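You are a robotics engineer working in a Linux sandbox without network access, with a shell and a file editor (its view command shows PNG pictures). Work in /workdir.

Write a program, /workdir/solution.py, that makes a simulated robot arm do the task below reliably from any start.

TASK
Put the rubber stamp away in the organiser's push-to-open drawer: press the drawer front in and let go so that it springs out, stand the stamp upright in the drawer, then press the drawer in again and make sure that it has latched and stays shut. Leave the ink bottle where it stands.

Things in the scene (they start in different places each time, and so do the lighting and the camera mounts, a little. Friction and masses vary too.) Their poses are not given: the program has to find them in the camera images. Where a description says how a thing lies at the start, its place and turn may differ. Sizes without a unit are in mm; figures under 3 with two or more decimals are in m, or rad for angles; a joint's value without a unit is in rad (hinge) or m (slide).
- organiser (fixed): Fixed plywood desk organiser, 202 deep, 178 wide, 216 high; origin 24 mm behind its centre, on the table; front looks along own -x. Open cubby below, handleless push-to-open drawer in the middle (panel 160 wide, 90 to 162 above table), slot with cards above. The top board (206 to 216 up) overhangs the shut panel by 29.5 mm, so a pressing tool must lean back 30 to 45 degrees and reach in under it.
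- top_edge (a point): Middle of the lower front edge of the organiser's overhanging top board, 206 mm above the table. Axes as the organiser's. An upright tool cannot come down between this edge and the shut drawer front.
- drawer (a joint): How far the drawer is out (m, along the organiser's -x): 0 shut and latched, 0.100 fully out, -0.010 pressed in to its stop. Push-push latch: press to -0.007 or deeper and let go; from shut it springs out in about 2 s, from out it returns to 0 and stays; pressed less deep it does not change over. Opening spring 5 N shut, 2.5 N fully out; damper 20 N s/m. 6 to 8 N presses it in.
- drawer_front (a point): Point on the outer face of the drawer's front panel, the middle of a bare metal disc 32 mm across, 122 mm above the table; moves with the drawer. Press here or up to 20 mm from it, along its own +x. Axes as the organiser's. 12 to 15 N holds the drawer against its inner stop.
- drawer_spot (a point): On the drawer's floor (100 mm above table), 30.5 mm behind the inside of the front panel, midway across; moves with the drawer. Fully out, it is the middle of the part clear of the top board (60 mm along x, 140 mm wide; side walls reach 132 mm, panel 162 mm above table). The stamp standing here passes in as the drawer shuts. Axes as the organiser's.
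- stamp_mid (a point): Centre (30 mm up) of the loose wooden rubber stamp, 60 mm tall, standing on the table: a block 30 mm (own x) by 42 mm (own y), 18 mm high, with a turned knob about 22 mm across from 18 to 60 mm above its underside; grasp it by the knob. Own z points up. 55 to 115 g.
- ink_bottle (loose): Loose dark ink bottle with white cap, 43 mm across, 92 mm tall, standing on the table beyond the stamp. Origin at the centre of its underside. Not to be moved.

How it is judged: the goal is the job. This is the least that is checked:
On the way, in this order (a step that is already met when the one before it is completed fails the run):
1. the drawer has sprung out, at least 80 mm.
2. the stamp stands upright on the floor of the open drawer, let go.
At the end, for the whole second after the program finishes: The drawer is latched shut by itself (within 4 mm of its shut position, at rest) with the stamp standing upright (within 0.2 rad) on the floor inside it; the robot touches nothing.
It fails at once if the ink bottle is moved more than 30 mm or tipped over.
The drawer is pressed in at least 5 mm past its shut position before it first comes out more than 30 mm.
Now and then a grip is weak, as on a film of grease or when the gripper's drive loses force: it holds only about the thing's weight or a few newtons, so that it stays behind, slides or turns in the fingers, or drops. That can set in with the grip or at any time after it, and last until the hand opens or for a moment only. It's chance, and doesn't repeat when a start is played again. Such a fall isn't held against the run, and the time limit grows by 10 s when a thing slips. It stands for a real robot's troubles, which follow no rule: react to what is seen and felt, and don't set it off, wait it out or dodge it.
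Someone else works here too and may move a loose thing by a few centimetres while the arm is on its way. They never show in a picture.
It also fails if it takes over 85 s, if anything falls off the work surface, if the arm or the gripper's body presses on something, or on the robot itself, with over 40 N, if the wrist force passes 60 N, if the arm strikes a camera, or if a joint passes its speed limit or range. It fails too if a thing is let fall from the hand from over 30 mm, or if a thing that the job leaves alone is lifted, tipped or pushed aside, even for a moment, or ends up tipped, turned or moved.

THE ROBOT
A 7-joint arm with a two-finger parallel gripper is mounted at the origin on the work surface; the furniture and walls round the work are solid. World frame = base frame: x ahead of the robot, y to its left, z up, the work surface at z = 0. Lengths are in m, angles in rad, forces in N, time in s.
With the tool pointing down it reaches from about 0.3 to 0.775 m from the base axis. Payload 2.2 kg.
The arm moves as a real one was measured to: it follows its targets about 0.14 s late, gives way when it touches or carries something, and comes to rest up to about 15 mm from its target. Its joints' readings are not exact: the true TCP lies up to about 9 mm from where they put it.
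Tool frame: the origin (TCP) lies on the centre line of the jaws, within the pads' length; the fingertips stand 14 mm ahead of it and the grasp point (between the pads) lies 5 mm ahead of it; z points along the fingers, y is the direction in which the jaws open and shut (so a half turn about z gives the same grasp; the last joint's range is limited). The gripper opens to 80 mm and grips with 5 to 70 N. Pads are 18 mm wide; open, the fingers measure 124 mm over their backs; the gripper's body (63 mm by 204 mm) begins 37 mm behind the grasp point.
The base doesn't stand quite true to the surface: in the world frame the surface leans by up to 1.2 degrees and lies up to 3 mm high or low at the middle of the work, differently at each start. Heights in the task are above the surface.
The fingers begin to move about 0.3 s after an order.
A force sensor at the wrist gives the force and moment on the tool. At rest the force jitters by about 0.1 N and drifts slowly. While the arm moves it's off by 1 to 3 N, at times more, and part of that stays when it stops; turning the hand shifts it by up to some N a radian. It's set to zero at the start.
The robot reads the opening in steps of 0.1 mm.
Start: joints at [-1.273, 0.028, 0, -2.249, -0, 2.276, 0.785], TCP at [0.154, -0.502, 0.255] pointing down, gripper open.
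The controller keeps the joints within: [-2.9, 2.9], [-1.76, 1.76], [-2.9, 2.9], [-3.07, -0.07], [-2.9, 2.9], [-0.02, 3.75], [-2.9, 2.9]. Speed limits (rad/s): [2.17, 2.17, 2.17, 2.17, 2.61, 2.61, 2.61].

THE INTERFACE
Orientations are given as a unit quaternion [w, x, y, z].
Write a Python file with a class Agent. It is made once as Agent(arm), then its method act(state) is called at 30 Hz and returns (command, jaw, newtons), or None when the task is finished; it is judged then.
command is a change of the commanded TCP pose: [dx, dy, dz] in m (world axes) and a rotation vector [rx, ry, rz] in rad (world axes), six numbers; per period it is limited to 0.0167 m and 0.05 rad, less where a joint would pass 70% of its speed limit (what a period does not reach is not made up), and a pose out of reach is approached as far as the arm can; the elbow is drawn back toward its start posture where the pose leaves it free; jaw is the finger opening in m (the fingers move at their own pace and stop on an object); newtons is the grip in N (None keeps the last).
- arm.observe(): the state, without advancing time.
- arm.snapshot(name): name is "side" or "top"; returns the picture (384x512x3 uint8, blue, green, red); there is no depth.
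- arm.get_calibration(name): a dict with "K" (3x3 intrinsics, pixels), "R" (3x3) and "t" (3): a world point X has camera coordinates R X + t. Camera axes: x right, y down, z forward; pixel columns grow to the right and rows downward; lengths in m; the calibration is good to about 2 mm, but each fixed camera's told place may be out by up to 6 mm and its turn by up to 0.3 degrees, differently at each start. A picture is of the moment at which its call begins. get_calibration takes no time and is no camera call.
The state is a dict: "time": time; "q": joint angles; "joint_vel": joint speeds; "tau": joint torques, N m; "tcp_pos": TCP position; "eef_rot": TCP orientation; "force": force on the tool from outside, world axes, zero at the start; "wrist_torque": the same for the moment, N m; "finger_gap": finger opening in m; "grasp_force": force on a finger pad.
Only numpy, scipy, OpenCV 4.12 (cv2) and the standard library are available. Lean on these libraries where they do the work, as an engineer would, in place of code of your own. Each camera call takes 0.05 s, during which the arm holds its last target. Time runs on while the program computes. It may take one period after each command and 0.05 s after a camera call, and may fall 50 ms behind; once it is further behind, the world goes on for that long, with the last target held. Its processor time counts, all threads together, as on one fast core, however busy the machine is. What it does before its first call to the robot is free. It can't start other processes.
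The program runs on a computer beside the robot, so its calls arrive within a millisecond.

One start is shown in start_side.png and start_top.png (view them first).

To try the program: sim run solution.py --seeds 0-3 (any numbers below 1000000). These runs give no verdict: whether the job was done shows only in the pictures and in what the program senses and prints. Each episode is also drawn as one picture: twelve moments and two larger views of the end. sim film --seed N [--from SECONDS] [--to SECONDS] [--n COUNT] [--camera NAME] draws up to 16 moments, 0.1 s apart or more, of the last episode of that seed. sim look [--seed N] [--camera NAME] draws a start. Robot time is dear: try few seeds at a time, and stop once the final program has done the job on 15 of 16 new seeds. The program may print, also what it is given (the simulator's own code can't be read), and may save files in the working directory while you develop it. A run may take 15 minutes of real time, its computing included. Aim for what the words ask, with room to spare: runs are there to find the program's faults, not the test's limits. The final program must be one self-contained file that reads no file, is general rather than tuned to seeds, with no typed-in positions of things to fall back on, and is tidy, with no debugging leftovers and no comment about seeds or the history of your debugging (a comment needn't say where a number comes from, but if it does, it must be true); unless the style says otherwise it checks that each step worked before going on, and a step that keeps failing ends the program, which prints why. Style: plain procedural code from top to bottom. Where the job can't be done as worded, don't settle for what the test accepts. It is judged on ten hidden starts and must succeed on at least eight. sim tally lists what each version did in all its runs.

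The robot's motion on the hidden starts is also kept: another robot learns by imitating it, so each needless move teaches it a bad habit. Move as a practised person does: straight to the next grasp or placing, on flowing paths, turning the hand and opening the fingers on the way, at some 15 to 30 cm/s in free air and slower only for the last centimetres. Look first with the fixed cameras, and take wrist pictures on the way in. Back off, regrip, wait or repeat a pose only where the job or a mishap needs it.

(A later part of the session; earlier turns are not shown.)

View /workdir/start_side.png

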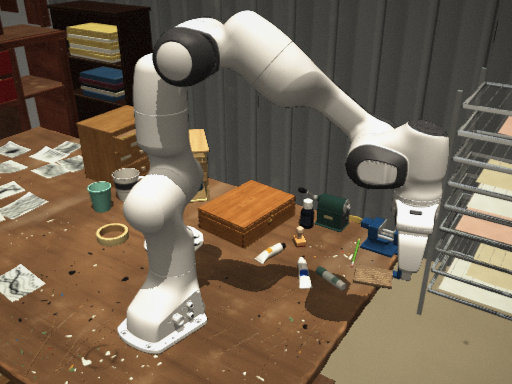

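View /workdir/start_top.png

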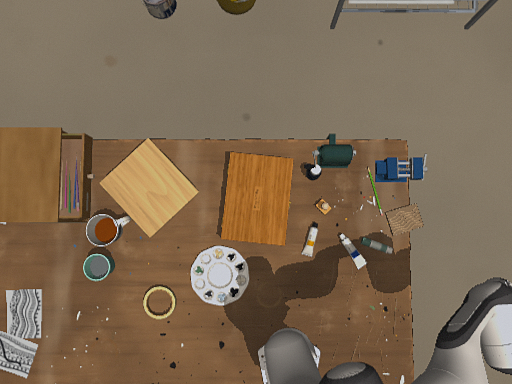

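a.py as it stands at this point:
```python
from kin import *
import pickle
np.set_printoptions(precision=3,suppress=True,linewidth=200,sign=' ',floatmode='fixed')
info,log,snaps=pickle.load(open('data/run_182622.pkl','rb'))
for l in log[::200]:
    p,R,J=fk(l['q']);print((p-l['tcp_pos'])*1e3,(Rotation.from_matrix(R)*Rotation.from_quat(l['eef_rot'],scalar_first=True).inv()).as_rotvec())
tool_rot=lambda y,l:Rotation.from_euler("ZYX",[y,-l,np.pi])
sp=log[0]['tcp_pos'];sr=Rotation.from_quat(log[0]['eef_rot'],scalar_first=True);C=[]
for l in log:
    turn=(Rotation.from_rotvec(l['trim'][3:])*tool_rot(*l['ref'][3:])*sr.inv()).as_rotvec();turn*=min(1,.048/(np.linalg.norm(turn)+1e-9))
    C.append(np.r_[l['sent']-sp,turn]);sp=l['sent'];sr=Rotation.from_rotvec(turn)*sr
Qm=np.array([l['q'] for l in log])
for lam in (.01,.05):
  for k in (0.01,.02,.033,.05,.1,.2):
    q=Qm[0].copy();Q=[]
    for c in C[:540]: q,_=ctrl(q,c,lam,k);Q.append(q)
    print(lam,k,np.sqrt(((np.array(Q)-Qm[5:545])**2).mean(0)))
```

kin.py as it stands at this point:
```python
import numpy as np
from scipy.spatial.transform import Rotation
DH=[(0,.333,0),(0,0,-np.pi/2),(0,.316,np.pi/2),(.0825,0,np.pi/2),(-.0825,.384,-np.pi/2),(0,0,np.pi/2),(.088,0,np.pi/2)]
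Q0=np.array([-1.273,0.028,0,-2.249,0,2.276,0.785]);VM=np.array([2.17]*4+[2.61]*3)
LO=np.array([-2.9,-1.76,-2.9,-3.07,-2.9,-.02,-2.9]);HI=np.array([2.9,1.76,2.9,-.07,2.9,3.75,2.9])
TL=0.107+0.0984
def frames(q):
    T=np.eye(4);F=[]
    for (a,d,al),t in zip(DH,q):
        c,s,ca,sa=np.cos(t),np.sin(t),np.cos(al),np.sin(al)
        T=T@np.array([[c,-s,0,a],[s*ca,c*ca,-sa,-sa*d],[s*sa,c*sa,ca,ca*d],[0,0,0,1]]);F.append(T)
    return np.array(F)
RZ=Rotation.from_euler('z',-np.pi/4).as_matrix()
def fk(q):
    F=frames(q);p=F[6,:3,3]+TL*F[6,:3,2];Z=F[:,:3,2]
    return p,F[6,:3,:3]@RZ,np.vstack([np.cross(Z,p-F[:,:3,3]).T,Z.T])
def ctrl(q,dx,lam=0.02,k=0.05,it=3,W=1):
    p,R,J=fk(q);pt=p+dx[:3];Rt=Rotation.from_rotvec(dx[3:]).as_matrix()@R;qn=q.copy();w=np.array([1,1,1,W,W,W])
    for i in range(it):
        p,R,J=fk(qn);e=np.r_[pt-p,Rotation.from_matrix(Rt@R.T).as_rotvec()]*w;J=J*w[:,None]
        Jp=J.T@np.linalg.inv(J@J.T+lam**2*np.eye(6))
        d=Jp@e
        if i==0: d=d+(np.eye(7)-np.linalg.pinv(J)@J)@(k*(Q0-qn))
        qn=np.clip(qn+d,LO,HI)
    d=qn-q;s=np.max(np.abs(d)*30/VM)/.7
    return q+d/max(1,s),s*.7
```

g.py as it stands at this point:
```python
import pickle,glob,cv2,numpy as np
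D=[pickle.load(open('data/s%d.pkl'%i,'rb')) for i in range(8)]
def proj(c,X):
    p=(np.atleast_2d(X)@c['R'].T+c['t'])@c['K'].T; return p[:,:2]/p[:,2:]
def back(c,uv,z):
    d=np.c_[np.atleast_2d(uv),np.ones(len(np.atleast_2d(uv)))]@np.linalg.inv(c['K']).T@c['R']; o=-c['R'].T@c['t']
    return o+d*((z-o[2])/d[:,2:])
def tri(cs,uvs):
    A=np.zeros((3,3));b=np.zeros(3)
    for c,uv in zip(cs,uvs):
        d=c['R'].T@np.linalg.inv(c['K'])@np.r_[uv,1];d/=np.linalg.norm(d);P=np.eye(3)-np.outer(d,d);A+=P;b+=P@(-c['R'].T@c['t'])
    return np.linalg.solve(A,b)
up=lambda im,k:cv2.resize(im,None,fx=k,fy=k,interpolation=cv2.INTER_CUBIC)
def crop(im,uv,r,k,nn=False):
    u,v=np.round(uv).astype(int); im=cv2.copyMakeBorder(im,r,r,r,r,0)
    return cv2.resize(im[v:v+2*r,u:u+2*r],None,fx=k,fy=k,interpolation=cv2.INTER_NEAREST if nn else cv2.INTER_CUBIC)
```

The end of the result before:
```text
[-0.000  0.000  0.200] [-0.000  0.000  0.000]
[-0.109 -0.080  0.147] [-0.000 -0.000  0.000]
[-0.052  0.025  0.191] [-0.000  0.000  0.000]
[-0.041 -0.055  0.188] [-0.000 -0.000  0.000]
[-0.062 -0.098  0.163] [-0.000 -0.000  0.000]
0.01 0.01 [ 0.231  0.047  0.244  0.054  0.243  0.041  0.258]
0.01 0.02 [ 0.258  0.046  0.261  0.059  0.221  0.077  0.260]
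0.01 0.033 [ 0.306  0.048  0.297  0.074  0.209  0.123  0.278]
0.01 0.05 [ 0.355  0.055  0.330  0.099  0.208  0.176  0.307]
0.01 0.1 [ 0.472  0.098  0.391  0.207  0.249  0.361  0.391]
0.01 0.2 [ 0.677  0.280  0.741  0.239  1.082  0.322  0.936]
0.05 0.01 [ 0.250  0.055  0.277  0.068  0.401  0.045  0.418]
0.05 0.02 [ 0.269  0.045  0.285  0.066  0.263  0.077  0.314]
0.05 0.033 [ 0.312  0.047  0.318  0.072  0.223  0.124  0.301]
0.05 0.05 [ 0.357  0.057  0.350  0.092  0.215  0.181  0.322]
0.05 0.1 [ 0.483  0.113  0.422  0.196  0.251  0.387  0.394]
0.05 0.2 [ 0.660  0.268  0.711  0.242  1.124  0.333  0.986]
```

```bash
cd /workdir; sed -i 's/TL=0.107+0.0984/TL=0.107+0.0986/' kin.py; cat > a2.py <<'E'
exec(open('a.py').read().split('for lam')[0])
for k in (0,0.01,.03):
    q=Qm[0].copy();Q=[]
    for c in C[:540]: q,_=ctrl(q,c,.02,k);Q.append(q)
    print(k)
    for i in range(0,300,20): print(i,Q[i],Qm[i+5])
# null-space velocity
for i in range(10,800,20):
    q=Qm[i];p,R,J=fk(q);n=np.linalg.svd(J)[2][-1];n*=np.sign(n[0])
    v=(Qm[i+2]-Qm[i-2])/(log[i+2]['time']-log[i-2]['time'])
    print('%.1f'%log[i]['time'],n,'%.3f %.3f %.3f'%(n@v,n@(Q0-q),q[2]))
E
python3 a2.py
```

```text
[-0.000 -0.000  0.000] [-0.000  0.000  0.000]
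[ 0.000 -0.000  0.000] [-0.000 -0.000  0.000]
[-0.000 -0.000  0.000] [-0.000  0.000  0.000]
[ 0.000 -0.000  0.000] [-0.000 -0.000  0.000]
[ 0.000 -0.000  0.000] [-0.000 -0.000  0.000]
0
0 [-1.271  0.025  0.002 -2.252 -0.000  2.278  0.784] [-1.272  0.027  0.003 -2.249 -0.000  2.276  0.785]
20 [-1.146 -0.149  0.116 -2.464  0.032  2.409  0.683] [-1.135 -0.091  0.111 -2.414  0.012  2.395  0.717]
40 [-0.912 -0.298  0.217 -2.664  0.186  2.578  0.446] [-0.874 -0.251  0.177 -2.630  0.142  2.571  0.494]
60 [-0.549 -0.385  0.231 -2.819  0.448  2.748  0.119] [-0.491 -0.333  0.164 -2.790  0.360  2.754  0.200]
80 [ 0.061 -0.343  0.082 -2.903  0.965  2.983 -0.384] [ 0.155 -0.348 -0.033 -2.909  0.847  3.001 -0.281]
100 [ 0.383 -0.035  0.027 -2.623  2.142  2.997 -1.548] [ 0.718 -0.160 -0.346 -2.712  1.979  3.049 -1.378]
120 [ 0.422  0.255  0.017 -2.358  2.552  2.858 -1.964] [ 0.718  0.194 -0.305 -2.431  2.391  2.867 -1.753]
140 [ 0.429  0.297  0.025 -2.293  2.545  2.883 -1.946] [ 0.739  0.226 -0.311 -2.381  2.391  2.867 -1.720]
160 [ 0.434  0.339  0.035 -2.226  2.534  2.910 -1.925] [ 0.784  0.273 -0.340 -2.325  2.369  2.868 -1.662]
180 [ 0.438  0.382  0.046 -2.157  2.518  2.938 -1.900] [ 0.827  0.320 -0.369 -2.269  2.327  2.872 -1.588]
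200 [ 0.439  0.419  0.057 -2.097  2.501  2.963 -1.877] [ 0.865  0.346 -0.396 -2.241  2.287  2.884 -1.523]
220 [ 0.396  0.211  0.060 -2.371  2.492  2.887 -1.877] [ 0.909  0.255 -0.468 -2.372  2.292  2.892 -1.561]
240 [ 0.483 -0.193 -0.010 -2.724  1.817  3.129 -0.972] [ 0.989 -0.242 -0.562 -2.744  1.567  3.225 -0.841]
260 [-0.076 -0.325  0.367 -2.895  0.820  3.053  0.185] [ 0.110 -0.290  0.136 -2.875  0.765  3.067  0.129]
280 [-0.778 -0.297  0.607 -2.763  0.317  2.819  0.695] [-0.571 -0.321  0.367 -2.800  0.264  2.840  0.644]
0.01
0 [-1.271  0.025  0.002 -2.252 -0.000  2.278  0.784] [-1.272  0.027  0.003 -2.249 -0.000  2.276  0.785]
20 [-1.145 -0.149  0.116 -2.464  0.032  2.409  0.683] [-1.135 -0.091  0.111 -2.414  0.012  2.395  0.717]
40 [-0.908 -0.298  0.213 -2.664  0.184  2.578  0.448] [-0.874 -0.251  0.177 -2.630  0.142  2.571  0.494]
60 [-0.536 -0.385  0.216 -2.820  0.436  2.750  0.128] [-0.491 -0.333  0.164 -2.790  0.360  2.754  0.200]
80 [ 0.096 -0.344  0.043 -2.907  0.934  2.993 -0.362] [ 0.155 -0.348 -0.033 -2.909  0.847  3.001 -0.281]
100 [ 0.371 -0.044  0.034 -2.631  2.117  3.002 -1.519] [ 0.718 -0.160 -0.346 -2.712  1.979  3.049 -1.378]
120 [ 0.362  0.244  0.070 -2.363  2.549  2.877 -1.968] [ 0.718  0.194 -0.305 -2.431  2.391  2.867 -1.753]
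140 [ 0.402  0.285  0.046 -2.300  2.536  2.898 -1.937] [ 0.739  0.226 -0.311 -2.381  2.391  2.867 -1.720]
160 [ 0.458  0.326  0.007 -2.237  2.509  2.916 -1.888] [ 0.784  0.273 -0.340 -2.325  2.369  2.868 -1.662]
180 [ 0.520  0.368 -0.038 -2.176  2.470  2.930 -1.822] [ 0.827  0.320 -0.369 -2.269  2.327  2.872 -1.588]
200 [ 0.581  0.404 -0.085 -2.126  2.426  2.938 -1.750] [ 0.865  0.346 -0.396 -2.241  2.287  2.884 -1.523]
220 [ 0.588  0.197 -0.131 -2.390  2.439  2.875 -1.790] [ 0.909  0.255 -0.468 -2.372  2.292  2.892 -1.561]
240 [ 0.517 -0.203 -0.050 -2.735  1.776  3.132 -0.941] [ 0.989 -0.242 -0.562 -2.744  1.567  3.225 -0.841]
260 [-0.118 -0.341  0.386 -2.897  0.783  3.029  0.220] [ 0.110 -0.290  0.136 -2.875  0.765  3.067  0.129]
280 [-0.776 -0.293  0.580 -2.752  0.268  2.799  0.734] [-0.571 -0.321  0.367 -2.800  0.264  2.840  0.644]
0.03
0 [-1.271  0.025  0.002 -2.252 -0.000  2.278  0.784] [-1.272  0.027  0.003 -2.249 -0.000  2.276  0.785]
20 [-1.145 -0.149  0.115 -2.464  0.032  2.409  0.683] [-1.135 -0.091  0.111 -2.414  0.012  2.395  0.717]
40 [-0.901 -0.298  0.206 -2.664  0.180  2.578  0.451] [-0.874 -0.251  0.177 -2.630  0.142  2.571  0.494]
60 [-0.517 -0.383  0.195 -2.821  0.419  2.753  0.140] [-0.491 -0.333  0.164 -2.790  0.360  2.754  0.200]
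80 [ 0.143 -0.346 -0.011 -2.914  0.888  3.006 -0.329] [ 0.155 -0.348 -0.033 -2.909  0.847  3.001 -0.281]
100 [ 0.341 -0.062  0.057 -2.647  2.063  3.010 -1.459] [ 0.718 -0.160 -0.346 -2.712  1.979  3.049 -1.378]
120 [ 0.274  0.222  0.144 -2.375  2.532  2.908 -1.956] [ 0.718  0.194 -0.305 -2.431  2.391  2.867 -1.753]
140 [ 0.389  0.261  0.050 -2.316  2.503  2.920 -1.897] [ 0.739  0.226 -0.311 -2.381  2.391  2.867 -1.720]
160 [ 0.495  0.302 -0.037 -2.259  2.462  2.928 -1.822] [ 0.784  0.273 -0.340 -2.325  2.369  2.868 -1.662]
180 [ 0.584  0.344 -0.109 -2.203  2.412  2.935 -1.738] [ 0.827  0.320 -0.369 -2.269  2.327  2.872 -1.588]
200 [ 0.654  0.382 -0.166 -2.155  2.363  2.938 -1.658] [ 0.865  0.346 -0.396 -2.241  2.287  2.884 -1.523]
220 [ 0.610  0.172 -0.163 -2.409  2.396  2.894 -1.738] [ 0.909  0.255 -0.468 -2.372  2.292  2.892 -1.561]
240 [ 0.249 -0.228  0.201 -2.766  1.679  3.073 -0.830] [ 0.989 -0.242 -0.562 -2.744  1.567  3.225 -0.841]
260 [-0.373 -0.404  0.568 -2.880  0.718  2.914  0.341] [ 0.110 -0.290  0.136 -2.875  0.765  3.067  0.129]
280 [-0.899 -0.287  0.637 -2.694  0.162  2.712  0.869] [-0.571 -0.321  0.367 -2.800  0.264  2.840  0.644]
0.6 [ 0.706 -0.000 -0.708 -0.000  0.025  0.000 -0.018] -0.002 0.004 0.016
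1.3 [ 0.692  0.014 -0.694 -0.001 -0.162  0.004  0.118] 0.083 -0.018 0.137
1.9 [ 0.624  0.028 -0.659 -0.011 -0.339  0.031  0.243] 0.139 -0.040 0.181
2.6 [ 0.526  0.013 -0.607 -0.036 -0.482  0.080  0.339] 0.101 -0.009 0.140
3.3 [ 0.519 -0.057 -0.576 -0.080 -0.484  0.158  0.361] -0.015 -0.180 -0.169
3.9 [ 0.702 -0.009 -0.708  0.012  0.036  0.028 -0.062] 0.047 -1.882 -0.336
4.6 [ 0.692  0.035 -0.674 -0.037 -0.104 -0.092  0.210] 0.013 -0.763 -0.305
5.3 [ 0.684  0.043 -0.667 -0.043 -0.118 -0.107  0.242] 0.091 -0.662 -0.318
5.9 [ 0.672  0.056 -0.659 -0.051 -0.128 -0.129  0.274] 0.111 -0.593 -0.348
6.6 [ 0.660  0.070 -0.653 -0.058 -0.135 -0.151  0.298] 0.102 -0.554 -0.376
7.4 [ 0.653  0.082 -0.650 -0.062 -0.135 -0.165  0.309] 0.046 -0.574 -0.407
8.0 [ 0.701  0.034 -0.689 -0.029 -0.085 -0.064  0.147] 0.015 -1.282 -0.479
8.7 [ 0.505 -0.096 -0.532 -0.100 -0.502  0.147  0.411] 0.166 -0.337 -0.448
9.4 [ 0.455  0.018 -0.559 -0.057 -0.556  0.091  0.399] -0.106 0.059 0.251
10.0 [ 0.545  0.048 -0.624 -0.015 -0.454  0.029  0.324] 0.168 -0.018 0.366
10.7 [ 0.548 -0.023 -0.440 -0.006  0.566  0.006 -0.430] 0.037 -0.151 0.216
11.4 [ 0.558 -0.016 -0.453 -0.008  0.552  0.008 -0.421] 0.022 -0.212 0.145
12.1 [ 0.370 -0.008 -0.223 -0.012  0.712  0.009 -0.554] 0.096 -0.135 0.070
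12.9 [ 0.099 -0.004  0.059 -0.013  0.771  0.006 -0.627] -0.000 0.049 0.031
13.6 [ 0.038  0.003 -0.190  0.014 -0.748 -0.002  0.634] 0.006 -0.153 0.014
14.3 [ 0.037  0.003 -0.188  0.013 -0.748 -0.002  0.636] -0.008 -0.151 0.008
15.1 [ 0.037  0.003 -0.189  0.012 -0.748 -0.002  0.635] -0.003 -0.147 0.008
15.8 [ 0.691 -0.005 -0.642  0.001  0.266 -0.001 -0.198] 0.009 -0.445 0.083
16.4 [ 0.591  0.017 -0.646 -0.011 -0.393  0.025  0.280] 0.062 -0.388 0.120
17.1 [ 0.609  0.013 -0.646 -0.017 -0.371  0.048  0.266] 0.094 -0.490 0.091
17.8 [ 0.654  0.011 -0.666 -0.017 -0.288  0.054  0.207] 0.122 -0.688 0.089
18.4 [ 0.697  0.006 -0.703 -0.007 -0.115  0.020  0.082] 0.027 -0.938 0.133
19.2 [ 0.703  0.001 -0.708 -0.004 -0.056  0.010  0.040] 0.071 -1.041 0.101
19.9 [ 0.708 -0.001 -0.699  0.008  0.083 -0.016 -0.059] 0.023 -1.210 0.101
20.5 [ 0.706 -0.002 -0.693  0.011  0.114 -0.022 -0.083] 0.009 -1.248 0.099
21.3 [ 0.708 -0.001 -0.700  0.007  0.075 -0.016 -0.053] 0.027 -1.221 0.073
22.0 [ 0.598 -0.002 -0.637 -0.027 -0.391  0.079  0.278] 0.053 -0.634 0.027
22.6 [ 0.655 -0.065 -0.675 -0.041 -0.248  0.136  0.172] 0.086 -1.227 -0.352
23.4 [ 0.707  0.001 -0.707 -0.000  0.000 -0.003  0.001] -0.155 -1.837 -0.381
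24.1 [ 0.703  0.021 -0.703 -0.017 -0.028 -0.061  0.072] -0.069 -1.500 -0.339
24.7 [ 0.695  0.037 -0.694 -0.030 -0.054 -0.100  0.141] -0.018 -1.210 -0.336
25.4 [ 0.689  0.043 -0.690 -0.036 -0.062 -0.119  0.167] -0.008 -1.087 -0.323
26.1 [ 0.682  0.049 -0.685 -0.042 -0.069 -0.139  0.194] 0.005 -0.977 -0.317
26.7 [ 0.683  0.050 -0.688 -0.039 -0.052 -0.143  0.180] -0.025 -1.044 -0.311
27.4 [ 0.709 -0.016 -0.702 -0.002 -0.033  0.056  0.006] -0.109 -1.609 -0.254
```

```bash
cd /workdir; sed -i 's/k\*(Q0-qn))/k*(Q0-qn)*MASK)/; s/^TL=/MASK=np.array([0,1,1,1,1,1,0.])\nTL=/' kin.py; cat > a2.py <<'E'
exec(open('a.py').read().split('for lam')[0])
import kin
for m in ([0,1,1,1,1,1,0],[0,0,1,0,0,0,0],[0,1,1,1,0,0,0],[0,1,1,1,1,1,1],[0,0,1,0,.3,0,0]):
  kin.MASK=np.array(m)
  for k in (0.01,.02,.05,.1):
    q=Qm[0].copy();Q=[]
    for c in C[:800]: q,_=ctrl(q,c,.02,k);Q.append(q)
    print(m,k,np.sqrt(((np.array(Q)-Qm[5:805])**2).mean(0)))
E
python3 a2.py
```

```text
[-0.000 -0.000  0.000] [-0.000  0.000  0.000]
[ 0.000 -0.000  0.000] [-0.000 -0.000  0.000]
[-0.000 -0.000  0.000] [-0.000  0.000  0.000]
[ 0.000 -0.000  0.000] [-0.000 -0.000  0.000]
[ 0.000 -0.000  0.000] [-0.000 -0.000  0.000]
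[0, 1, 1, 1, 1, 1, 0] 0.01 [ 0.077  0.047  0.086  0.042  0.074  0.016  0.074]
[0, 1, 1, 1, 1, 1, 0] 0.02 [ 0.572  0.262  0.613  0.150  0.701  0.309  0.664]
[0, 1, 1, 1, 1, 1, 0] 0.05 [ 0.570  0.278  0.607  0.167  0.790  0.279  0.675]
[0, 1, 1, 1, 1, 1, 0] 0.1 [ 0.586  0.284  0.621  0.165  0.811  0.285  0.689]
[0, 0, 1, 0, 0, 0, 0] 0.01 [ 0.245  0.058  0.254  0.061  0.258  0.047  0.255]
[0, 0, 1, 0, 0, 0, 0] 0.02 [ 0.173  0.044  0.171  0.055  0.217  0.063  0.241]
[0, 0, 1, 0, 0, 0, 0] 0.05 [ 0.602  0.414  0.584  0.121  0.570  0.373  0.539]
[0, 0, 1, 0, 0, 0, 0] 0.1 [ 0.595  0.502  0.572  0.154  0.594  0.409  0.596]
[0, 1, 1, 1, 0, 0, 0] 0.01 [ 0.250  0.062  0.260  0.063  0.262  0.048  0.258]
[0, 1, 1, 1, 0, 0, 0] 0.02 [ 0.176  0.044  0.179  0.054  0.218  0.056  0.236]
[0, 1, 1, 1, 0, 0, 0] 0.05 [ 0.583  0.341  0.570  0.100  0.523  0.325  0.467]
[0, 1, 1, 1, 0, 0, 0] 0.1 [ 0.217  0.057  0.217  0.076  0.242  0.125  0.301]
[0, 1, 1, 1, 1, 1, 1] 0.01 [ 1.578  0.772  1.570  0.279  1.215  0.328  0.973]
[0, 1, 1, 1, 1, 1, 1] 0.02 [ 0.605  0.262  0.666  0.186  0.881  0.285  0.778]
[0, 1, 1, 1, 1, 1, 1] 0.05 [ 0.885  0.350  0.963  0.194  1.191  0.369  1.030]
[0, 1, 1, 1, 1, 1, 1] 0.1 [ 0.898  0.353  0.976  0.192  1.222  0.374  1.053]
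[0, 0, 1, 0, 0.3, 0, 0] 0.01 [ 0.168  0.048  0.180  0.051  0.183  0.032  0.187]
[0, 0, 1, 0, 0.3, 0, 0] 0.02 [ 0.136  0.047  0.129  0.055  0.181  0.075  0.219]
[0, 0, 1, 0, 0.3, 0, 0] 0.05 [ 1.899  1.347  1.158  1.084  1.125  0.757  1.458]
[0, 0, 1, 0, 0.3, 0, 0] 0.1 [ 1.796  1.385  1.069  0.759  1.102  0.768  1.263]
```

```bash
cd /workdir; cat > a3.py <<'E'
from kin import *
from scipy.interpolate import BSpline
np.set_printoptions(precision=2,suppress=True,linewidth=200,sign=' ',floatmode='fixed')
tool_rot=lambda y,l:Rotation.from_euler("ZYX",[y,-l,np.pi])
MET=np.array([1,1,1,.2,.2]);up=np.array([0,0,1.])
def run(q,p0,pts,v):
    P=np.vstack([p0,*pts]);k=min(3,len(P)-1)
    C=BSpline(np.r_[np.zeros(k),np.linspace(0,1,len(P)-k+1),np.ones(k)],P,k)(np.linspace(0,1,200))
    s=np.r_[0,np.cumsum(np.linalg.norm(np.diff(C,axis=0)*MET,axis=1))];x=0;n=0;Q=[q];vv=0;em=0;slow=0
    while x<s[-1] and n<600:
        vv=min(v,vv+.02,np.sqrt(1.2*(s[-1]-x))+.01);
        def dx(vv):
            c=np.array([np.interp(x+vv/30,s,c) for c in C.T]);c0=np.array([np.interp(x,s,c) for c in C.T])
            return np.r_[c[:3]-c0[:3],(tool_rot(*c[3:])*tool_rot(*c0[3:]).inv()).as_rotvec()],c
        _,u=ctrl(q,dx(vv)[0],.02,.01)
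        if u>.58: vv*=.58/u;slow+=1
        d,c=dx(vv);q,u=ctrl(q,d,.02,.01);x+=vv/30;n+=1;Q.append(q)
    em=np.linalg.norm(fk(q)[0]-c[:3])
    return q,P[-1],'T %.1f slow %.1f err %.1f q5 %.1f..%.1f q4 %.2f q6 %.2f end %s'%(n/30,slow/30,em*1e3,np.min(Q,0)[4],np.max(Q,0)[4],np.min(Q,0)[3],np.max(Q,0)[5],q)
def at(p,y,l,a): return np.r_[p-tool_rot(y,l).apply((0,0,a)),y,l]
if __name__=='__main__':
  for r,az,dl in [(.53,28,12),(.565,33.6,20),(.505,36,6),(.49,33,0),(.49,33,12),(.53,27,26),(.5,38,-3)]:
    az=np.radians(az);yaw=az+np.radians(dl);edge=np.array([r*np.cos(az),r*np.sin(az),0]);ex=np.array([np.cos(yaw),np.sin(yaw),0])
    tip=lambda x,z,l:at(edge+ex*x+up*z-tool_rot(yaw,l).apply((.009,0,0)),yaw,l,.014)
    L=.785;print(r,dl)
    p=np.r_[fk(Q0)[0],-1.273,0]
    q,p,s=run(Q0,p,[np.array([.46,-.25,.25,-.2,.35]),tip(-.09,.19,.7)+(.04,-.05,0,0,0),tip(-.05,.114,L),tip(.04,.114,L)],.28);print(' in ',s)
    G=at(np.array([.45,-.15,.05]),-.3,.21,.005)
    q,p,s=run(q,p,[tip(-.02,.13,L),tip(-.07,.22,.5),G+(0,.05,.17,0,0),G+(0,0,.1,0,0),G],.25);print(' out',s)
    P=lambda z:at(edge-ex*.03+up*(z+.05),yaw,.21,.005)
    q,p,s=run(q,p,[G+(0,0,.12,0,0),P(.2)+(0,-.1,0,0,0),P(.2),P(.1)],.25);print(' car',s)
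    q,p,s=run(q,p,[P(.18),tip(-.11,.22,.3),tip(-.115,.12,.5),tip(-.09,.118,.52)],.2);print(' rnd',s)
    q,p,s=run(q,p,[tip(.04,.114,L)],.1);print(' psh',s)
  for L in (.15,.21,.3):
   for r in (.44,.5):
    for dl in (0,5,10,20,30,45,60,90):
      G=at(np.array([r,0,.05]),np.radians(dl),L,.005)
      q=Q0.copy();q[0]=0
      q,p,s=run(q,np.r_[fk(q)[0],0,0],[G+(0,0,.12,0,0)],.2)
      q,p,s=run(q,p,[G],.15);print(L,r,dl,s)
E
python3 a3.py
```

```text
0.53 12
 in  T 4.0 slow 0.6 err 0.1 q5 -0.0..2.7 q4 -2.78 q6 3.02 end [ 0.41  0.36  0.11 -2.22  2.67  2.92 -2.05]
 out T 3.6 slow 1.2 err 0.4 q5 -0.3..2.7 q4 -2.82 q6 3.15 end [-0.42  0.37  0.04 -2.58 -0.28  3.15  0.98]
 car T 2.6 slow 0.0 err 0.4 q5 -0.3..0.3 q4 -2.69 q6 3.15 end [-0.03  0.13  0.49 -2.54 -0.03  2.85  0.56]
 rnd T 2.0 slow 1.0 err 0.0 q5 -0.0..2.2 q4 -2.83 q6 3.11 end [ 0.53  0.11  0.04 -2.56  2.20  3.07 -1.53]
 psh T 1.5 slow 0.0 err 0.0 q5 2.2..2.6 q4 -2.56 q6 3.07 end [ 0.76  0.36 -0.22 -2.24  2.56  2.86 -1.84]
0.565 20
 in  T 4.2 slow 0.0 err 0.0 q5 -0.0..2.3 q4 -2.76 q6 2.95 end [ 0.47  0.42  0.17 -2.13  2.32  2.91 -1.82]
 out T 3.5 slow 1.0 err 0.1 q5 -0.1..2.3 q4 -2.78 q6 3.16 end [-0.38  0.37  0.03 -2.58 -0.13  3.16  0.86]
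 car T 2.9 slow 0.0 err 0.1 q5 -0.1..0.3 q4 -2.68 q6 3.16 end [ 0.15  0.21  0.40 -2.41 -0.00  2.80  0.38]
 rnd T 1.7 slow 0.8 err 0.0 q5 -0.0..1.8 q4 -2.69 q6 3.03 end [ 0.34  0.17  0.28 -2.51  1.79  3.03 -1.31]
 psh T 1.5 slow 0.0 err 0.0 q5 1.8..2.3 q4 -2.51 q6 3.03 end [ 0.60  0.41  0.04 -2.15  2.29  2.88 -1.75]
0.505 6
 in  T 4.3 slow 0.9 err 1.9 q5 -0.0..2.9 q4 -2.87 q6 3.10 end [ 0.48  0.31  0.15 -2.28  2.89  2.91 -2.28]
 out T 3.9 slow 1.2 err 2.1 q5 -0.2..2.9 q4 -2.90 q6 3.19 end [-0.45  0.37  0.08 -2.57 -0.17  3.15  0.82]
 car T 2.8 slow 0.0 err 2.1 q5 -0.2..0.4 q4 -2.76 q6 3.15 end [ 0.05  0.07  0.56 -2.62  0.02  2.88  0.58]
 rnd T 2.2 slow 1.2 err 1.9 q5 0.0..2.5 q4 -2.92 q6 3.18 end [ 0.82  0.07 -0.10 -2.59  2.48  3.10 -1.76]
 psh T 1.5 slow 0.0 err 1.9 q5 2.5..2.7 q4 -2.59 q6 3.10 end [ 1.00  0.32 -0.32 -2.31  2.72  2.86 -1.96]
0.49 0
 in  T 4.4 slow 1.3 err 13.8 q5 -0.0..2.9 q4 -2.89 q6 3.18 end [ 0.27  0.28  0.28 -2.32  2.89  2.92 -2.54]
 out T 3.7 slow 1.2 err 13.6 q5 0.3..2.9 q4 -2.89 q6 3.13 end [-0.52  0.38  0.21 -2.53  0.30  3.09  0.10]
 car T 2.7 slow 0.0 err 13.6 q5 0.3..0.4 q4 -2.73 q6 3.09 end [ 0.05  0.02  0.50 -2.65  0.27  2.85  0.17]
 rnd T 2.1 slow 1.1 err 14.0 q5 0.3..2.4 q4 -2.96 q6 3.16 end [ 0.71  0.03 -0.03 -2.64  2.39  3.09 -1.86]
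 psh T 1.5 slow 0.0 err 14.0 q5 2.4..2.7 q4 -2.64 q6 3.09 end [ 0.85  0.27 -0.25 -2.35  2.71  2.87 -2.21]
0.49 12
 in  T 4.1 slow 0.5 err 0.1 q5 -0.0..2.7 q4 -2.85 q6 3.02 end [ 0.44  0.27  0.16 -2.35  2.73  2.87 -2.13]
 out T 3.6 slow 1.1 err 0.6 q5 -0.3..2.7 q4 -2.91 q6 3.15 end [-0.44  0.37  0.05 -2.57 -0.33  3.15  1.02]
 car T 2.7 slow 0.0 err 0.6 q5 -0.3..0.4 q4 -2.77 q6 3.15 end [ 0.00  0.03  0.56 -2.66  0.13  2.89  0.45]
 rnd T 2.1 slow 1.0 err 0.4 q5 0.1..2.3 q4 -2.95 q6 3.13 end [ 0.72  0.03 -0.07 -2.66  2.31  3.05 -1.64]
 psh T 1.5 slow 0.0 err 0.4 q5 2.3..2.6 q4 -2.66 q6 3.05 end [ 0.83  0.27 -0.21 -2.37  2.64  2.83 -1.94]
0.53 26
 in  T 4.0 slow 0.0 err 0.0 q5 -0.0..2.2 q4 -2.73 q6 2.90 end [ 0.29  0.34  0.22 -2.27  2.21  2.83 -1.81]
 out T 3.2 slow 0.9 err 0.0 q5 -0.2..2.2 q4 -2.78 q6 3.15 end [-0.41  0.37  0.04 -2.58 -0.25  3.15  0.95]
 car T 2.7 slow 0.0 err 0.0 q5 -0.2..0.3 q4 -2.67 q6 3.15 end [-0.03  0.13  0.46 -2.51  0.13  2.82  0.16]
 rnd T 1.6 slow 0.6 err 0.0 q5 0.1..1.7 q4 -2.75 q6 2.93 end [ 0.26  0.09  0.19 -2.61  1.71  2.93 -1.35]
 psh T 1.5 slow 0.0 err 0.0 q5 1.7..2.2 q4 -2.61 q6 2.93 end [ 0.41  0.33  0.09 -2.28  2.19  2.80 -1.77]
0.5 -3
 in  T 5.2 slow 2.3 err 73.0 q5 -0.0..1.2 q4 -3.04 q6 3.75 end [ 2.90 -0.66 -2.24 -2.57  0.68  3.69 -0.01]
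 out T 4.1 slow 1.4 err 82.6 q5 -0.0..0.9 q4 -2.90 q6 3.71 end [-0.04  0.62 -0.31 -2.26  0.65  2.74  0.31]
 car T 2.8 slow 0.0 err 82.6 q5 0.0..0.6 q4 -2.67 q6 2.74 end [ 0.53  0.20  0.02 -2.55  0.13  2.71  0.75]
 rnd T 2.1 slow 1.0 err 81.8 q5 0.1..1.9 q4 -2.93 q6 3.13 end [ 0.76  0.24  0.00 -2.63  1.93  3.12 -0.86]
 psh T 1.5 slow 0.0 err 81.8 q5 1.9..2.3 q4 -2.63 q6 3.12 end [ 1.07  0.48 -0.39 -2.30  2.34  2.93 -1.24]
0.15 0.44 0 T 1.0 slow 0.0 err 0.0 q5 -0.0..-0.0 q4 -2.70 q6 3.12 end [ 0.00  0.31 -0.00 -2.66 -0.00  3.12  0.79]
0.15 0.44 5 T 1.0 slow 0.0 err 0.0 q5 0.0..0.1 q4 -2.70 q6 3.12 end [-0.02  0.31  0.03 -2.66  0.09  3.12  0.62]
0.15 0.44 10 T 1.0 slow 0.0 err 0.0 q5 0.1..0.2 q4 -2.70 q6 3.11 end [-0.03  0.31  0.06 -2.66  0.18  3.11  0.46]
0.15 0.44 20 T 1.0 slow 0.0 err 0.0 q5 0.1..0.3 q4 -2.69 q6 3.09 end [-0.05  0.31  0.10 -2.65  0.33  3.09  0.14]
0.15 0.44 30 T 1.0 slow 0.0 err 0.0 q5 0.2..0.4 q4 -2.68 q6 3.06 end [-0.06  0.31  0.11 -2.63  0.45  3.06 -0.14]
0.15 0.44 45 T 1.0 slow 0.0 err 0.0 q5 0.2..0.5 q4 -2.66 q6 3.00 end [-0.05  0.31  0.10 -2.61  0.54  3.00 -0.48]
0.15 0.44 60 T 1.0 slow 0.0 err 0.0 q5 0.3..0.6 q4 -2.64 q6 2.94 end [-0.03  0.30  0.08 -2.59  0.55  2.94 -0.76]
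0.15 0.44 90 T 1.0 slow 0.0 err 0.0 q5 0.3..0.5 q4 -2.59 q6 2.83 end [-0.02  0.31  0.04 -2.55  0.47  2.83 -1.22]
0.15 0.5 0 T 1.0 slow 0.0 err 0.0 q5 -0.0..-0.0 q4 -2.50 q6 3.02 end [ 0.00  0.40 -0.00 -2.47 -0.00  3.02  0.79]
0.15 0.5 5 T 1.0 slow 0.0 err 0.0 q5 0.0..0.0 q4 -2.50 q6 3.02 end [-0.01  0.40  0.02 -2.47  0.05  3.02  0.65]
0.15 0.5 10 T 1.0 slow 0.0 err 0.0 q5 0.1..0.1 q4 -2.50 q6 3.01 end [-0.03  0.40  0.03 -2.47  0.09  3.01  0.52]
0.15 0.5 20 T 1.0 slow 0.0 err 0.0 q5 0.1..0.2 q4 -2.50 q6 3.00 end [-0.05  0.40  0.06 -2.46  0.18  3.00  0.26]
0.15 0.5 30 T 1.0 slow 0.0 err 0.0 q5 0.2..0.3 q4 -2.49 q6 2.97 end [-0.07  0.40  0.08 -2.45  0.25  2.97  0.02]
0.15 0.5 45 T 1.0 slow 0.0 err 0.0 q5 0.2..0.3 q4 -2.47 q6 2.93 end [-0.08  0.40  0.10 -2.43  0.32  2.93 -0.31]
0.15 0.5 60 T 1.0 slow 0.0 err 0.0 q5 0.2..0.3 q4 -2.44 q6 2.87 end [-0.09  0.40  0.10 -2.41  0.35  2.87 -0.60]
0.15 0.5 90 T 1.0 slow 0.0 err 0.0 q5 0.2..0.3 q4 -2.39 q6 2.75 end [-0.10  0.41  0.08 -2.37  0.31  2.75 -1.09]
0.21 0.44 0 T 1.0 slow 0.0 err 0.0 q5 0.0..0.0 q4 -2.73 q6 3.22 end [ 0.00  0.32 -0.00 -2.69  0.00  3.22  0.79]
0.21 0.44 5 T 1.0 slow 0.0 err 0.0 q5 0.1..0.2 q4 -2.73 q6 3.21 end [-0.06  0.32  0.08 -2.69  0.17  3.21  0.54]
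0.21 0.44 10 T 1.0 slow 0.0 err 0.0 q5 0.1..0.3 q4 -2.73 q6 3.20 end [-0.10  0.32  0.16 -2.68  0.34  3.20  0.31]
0.21 0.44 20 T 1.0 slow 0.0 err 0.0 q5 0.2..0.6 q4 -2.72 q6 3.17 end [-0.14  0.32  0.23 -2.64  0.63  3.17 -0.13]
0.21 0.44 30 T 1.0 slow 0.0 err 0.0 q5 0.3..0.8 q4 -2.71 q6 3.11 end [-0.10  0.32  0.21 -2.61  0.80  3.11 -0.45]
0.21 0.44 45 T 1.0 slow 0.0 err 0.0 q5 0.4..0.9 q4 -2.68 q6 3.02 end [-0.05  0.31  0.13 -2.59  0.86  3.02 -0.77]
0.21 0.44 60 T 1.0 slow 0.0 err 0.0 q5 0.4..0.8 q4 -2.65 q6 2.93 end [-0.03  0.31  0.08 -2.57  0.80  2.93 -0.99]
0.21 0.44 90 T 1.0 slow 0.0 err 0.0 q5 0.3..0.6 q4 -2.58 q6 2.79 end [-0.02  0.31  0.03 -2.54  0.61  2.79 -1.36]
0.21 0.5 0 T 1.0 slow 0.0 err 0.0 q5 -0.0..0.0 q4 -2.54 q6 3.11 end [ 0.00  0.40 -0.00 -2.50 -0.00  3.11  0.79]
0.21 0.5 5 T 1.0 slow 0.0 err 0.0 q5 0.1..0.1 q4 -2.54 q6 3.11 end [-0.03  0.40  0.04 -2.50  0.09  3.11  0.62]
0.21 0.5 10 T 1.0 slow 0.0 err 0.0 q5 0.1..0.2 q4 -2.54 q6 3.10 end [-0.06  0.40  0.07 -2.50  0.17  3.10  0.45]
0.21 0.5 20 T 1.0 slow 0.0 err 0.0 q5 0.2..0.3 q4 -2.53 q6 3.08 end [-0.10  0.40  0.13 -2.48  0.32  3.08  0.14]
0.21 0.5 30 T 1.0 slow 0.0 err 0.0 q5 0.3..0.4 q4 -2.51 q6 3.04 end [-0.12  0.40  0.15 -2.47  0.43  3.04 -0.15]
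0.21 0.5 45 T 1.0 slow 0.0 err 0.0 q5 0.3..0.5 q4 -2.49 q6 2.97 end [-0.12  0.40  0.15 -2.44  0.52  2.97 -0.49]
0.21 0.5 60 T 1.0 slow 0.0 err 0.0 q5 0.4..0.5 q4 -2.45 q6 2.88 end [-0.12  0.40  0.13 -2.41  0.53  2.88 -0.77]
0.21 0.5 90 T 1.0 slow 0.0 err 0.0 q5 0.3..0.4 q4 -2.38 q6 2.72 end [-0.11  0.41  0.10 -2.35  0.43  2.72 -1.21]
0.3 0.44 0 T 1.0 slow 0.0 err 0.0 q5 -0.0..-0.0 q4 -2.79 q6 3.37 end [ 0.00  0.34 -0.00 -2.73 -0.00  3.37  0.79]
0.3 0.44 5 T 1.0 slow 0.0 err 0.1 q5 0.1..0.5 q4 -2.78 q6 3.37 end [-0.25  0.36  0.33 -2.70  0.48  3.37  0.26]
0.3 0.44 10 T 1.0 slow 0.6 err 0.3 q5 0.2..1.0 q4 -2.78 q6 3.38 end [-0.43  0.41  0.59 -2.62  0.97  3.38 -0.30]
0.3 0.44 20 T 1.0 slow 0.6 err 0.2 q5 0.4..1.6 q4 -2.76 q6 3.16 end [-0.05  0.36  0.23 -2.49  1.61  3.16 -1.02]
0.3 0.44 30 T 1.0 slow 0.0 err 0.0 q5 0.5..1.5 q4 -2.73 q6 3.07 end [ 0.02  0.34  0.12 -2.52  1.48  3.07 -1.07]
0.3 0.44 45 T 1.0 slow 0.0 err 0.0 q5 0.6..1.3 q4 -2.70 q6 2.97 end [ 0.03  0.32  0.07 -2.54  1.29  2.97 -1.18]
0.3 0.44 60 T 1.0 slow 0.0 err 0.0 q5 0.6..1.1 q4 -2.65 q6 2.88 end [ 0.02  0.31  0.04 -2.54  1.11  2.88 -1.29]
0.3 0.44 90 T 1.0 slow 0.0 err 0.0 q5 0.5..0.8 q4 -2.56 q6 2.71 end [-0.02  0.32  0.01 -2.51  0.77  2.71 -1.52]
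0.3 0.5 0 T 1.0 slow 0.0 err 0.0 q5 -0.0..0.0 q4 -2.60 q6 3.26 end [ 0.00  0.42 -0.00 -2.54  0.00  3.26  0.79]
0.3 0.5 5 T 1.0 slow 0.0 err 0.0 q5 0.1..0.2 q4 -2.59 q6 3.26 end [-0.08  0.42  0.11 -2.54  0.17  3.26  0.53]
0.3 0.5 10 T 1.0 slow 0.0 err 0.0 q5 0.2..0.4 q4 -2.59 q6 3.25 end [-0.16  0.42  0.20 -2.53  0.34  3.25  0.28]
0.3 0.5 20 T 1.0 slow 0.0 err 0.0 q5 0.4..0.6 q4 -2.57 q6 3.20 end [-0.23  0.43  0.31 -2.49  0.64  3.20 -0.18]
0.3 0.5 30 T 1.0 slow 0.0 err 0.0 q5 0.5..0.8 q4 -2.55 q6 3.12 end [-0.22  0.43  0.30 -2.45  0.83  3.12 -0.53]
0.3 0.5 45 T 1.0 slow 0.0 err 0.0 q5 0.5..0.9 q4 -2.51 q6 2.99 end [-0.17  0.41  0.22 -2.42  0.88  2.99 -0.84]
0.3 0.5 60 T 1.0 slow 0.0 err 0.0 q5 0.5..0.8 q4 -2.46 q6 2.87 end [-0.14  0.41  0.16 -2.40  0.81  2.87 -1.04]
0.3 0.5 90 T 1.0 slow 0.0 err 0.0 q5 0.5..0.6 q4 -2.37 q6 2.66 end [-0.13  0.42  0.10 -2.33  0.59  2.66 -1.37]
```

```bash
cd /workdir; cat > a.py <<'E'
from g import *
from scipy.spatial.transform import Rotation
info,log,snaps=pickle.load(open('data/run_182622.pkl','rb'))
T=[]
for n,tag,st,im,cal in snaps:
    R=Rotation.from_quat(st['eef_rot'],scalar_first=True)
    c=proj(cal,st['tcp_pos']+R.apply((0,0,-.285)))[0]
    t=crop(im,c,32,6);cv2.circle(t,tuple(((c-np.round(c)+32.5)*6).astype(int)),3,(0,0,255),-1);T.append(t)
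T=[T[2*i] for i in (1,2,3,4,6,7,8,9)]+[T[2*i+1] for i in (0,2,3,4,6,7,8,9)]
cv2.imwrite('pics/z.png',np.vstack([np.hstack(T[i:i+4]) for i in range(0,16,4)]))
E
python3 a.py
```

View /workdir/pics/z.png

```text
Traceback (most recent call last):
  File "/workdir/a.py", line 8, in <module>
    t=crop(im,c,32,6);cv2.circle(t,tuple(((c-np.round(c)+32.5)*6).astype(int)),3,(0,0,255),-1);T.append(t)
  File "/workdir/g.py", line 16, in crop
    return cv2.resize(im[v:v+2*r,u:u+2*r],None,fx=k,fy=k,interpolation=cv2.INTER_NEAREST if nn else cv2.INTER_CUBIC)
           ~~~~~~~~~~^^^^^^^^^^^^^^^^^^^^^^^^^^^^^^^^^^^^^^^^^^^^^^^^^^^^^^^^^^^^^^^^^^^^^^^^^^^^^^^^^^^^^^^^^^^^^^^
cv2.error: OpenCV(4.12.0) /io/opencv/modules/imgproc/src/resize.cpp:4208: error: (-215:Assertion failed) !ssize.empty() in function 'resize'
```

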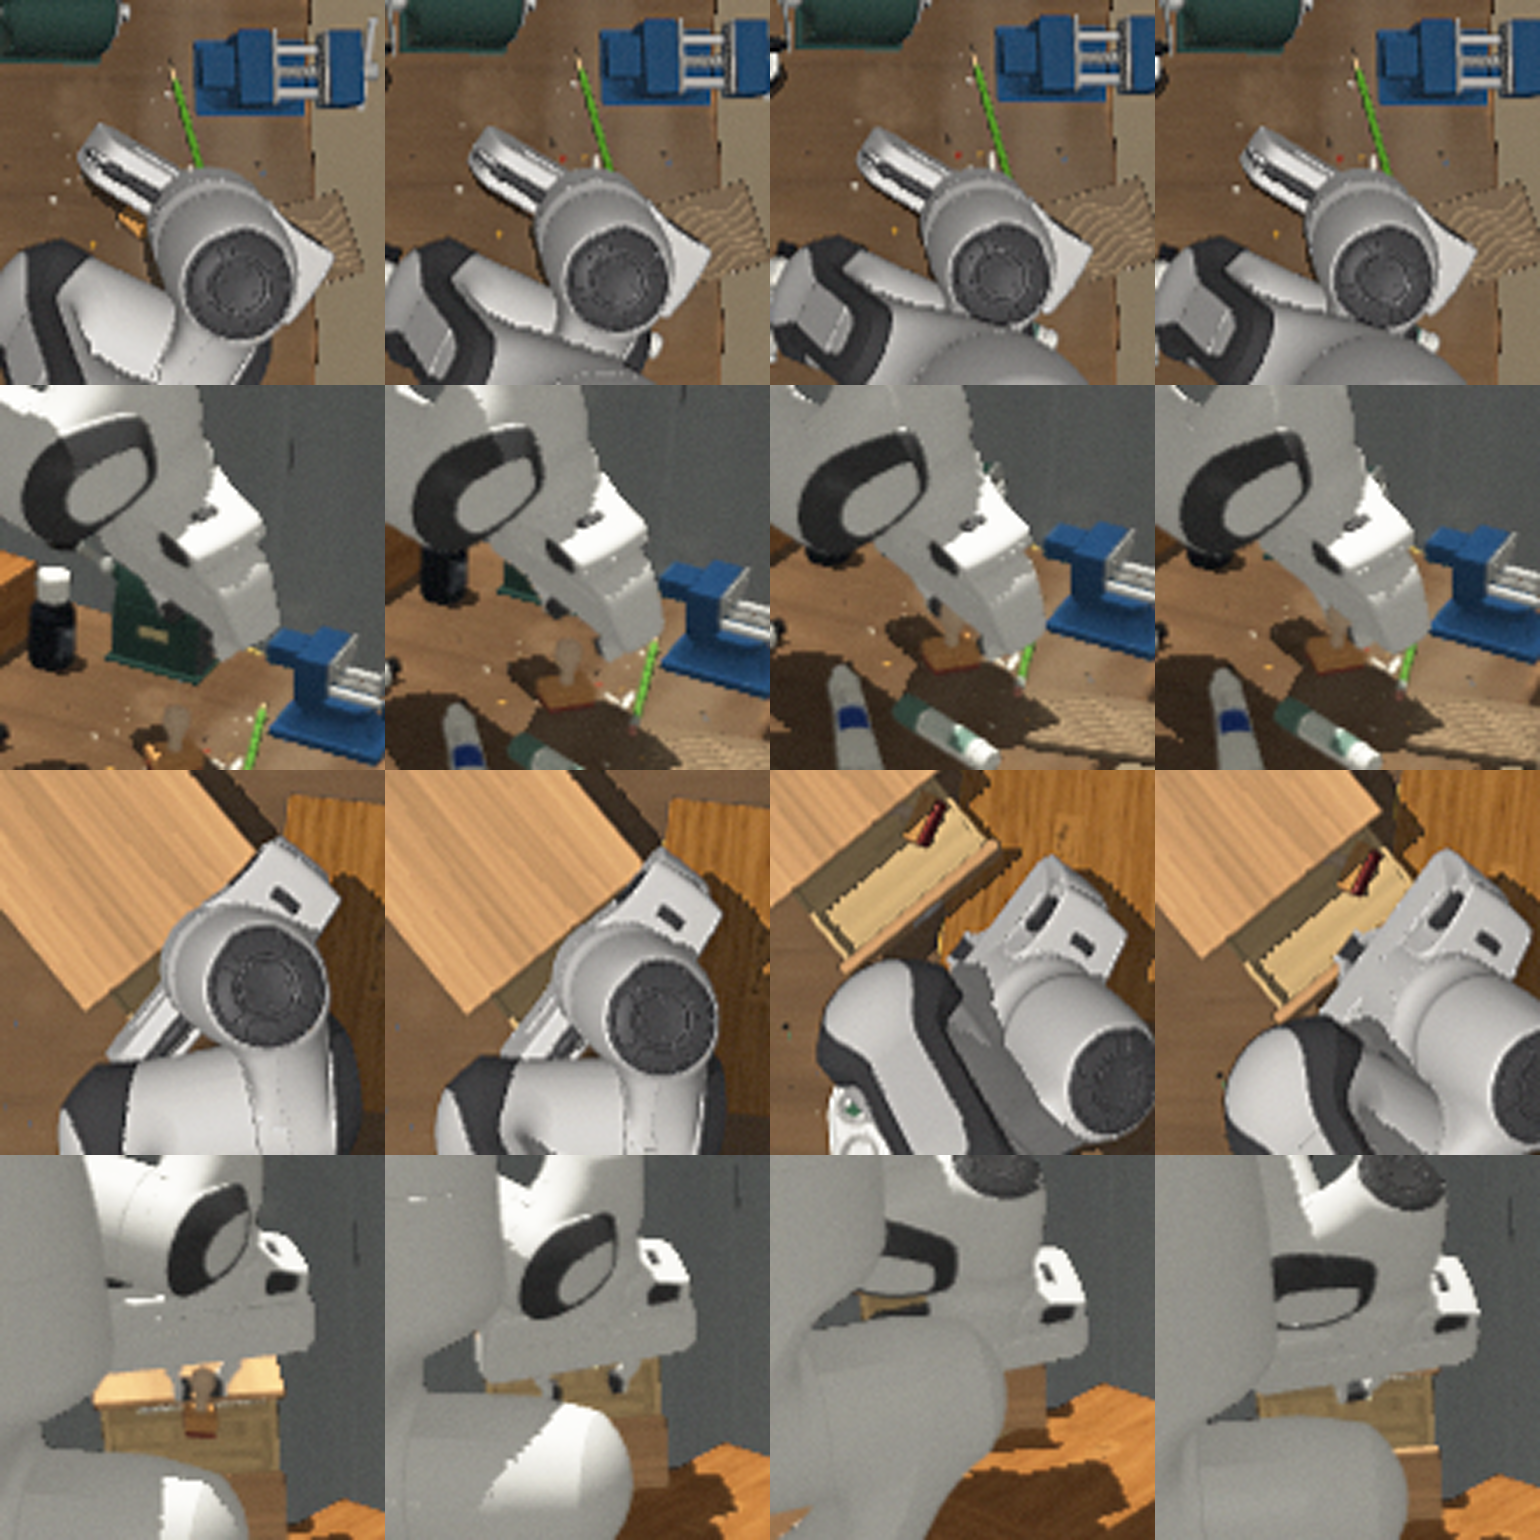

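```bash
cd /workdir; sed -i 's/u,v=np.round(uv).astype(int);/u,v=np.round(uv).astype(int).clip(0,(511,383));/' g.py; python3 a.py
```

View /workdir/pics/z.png

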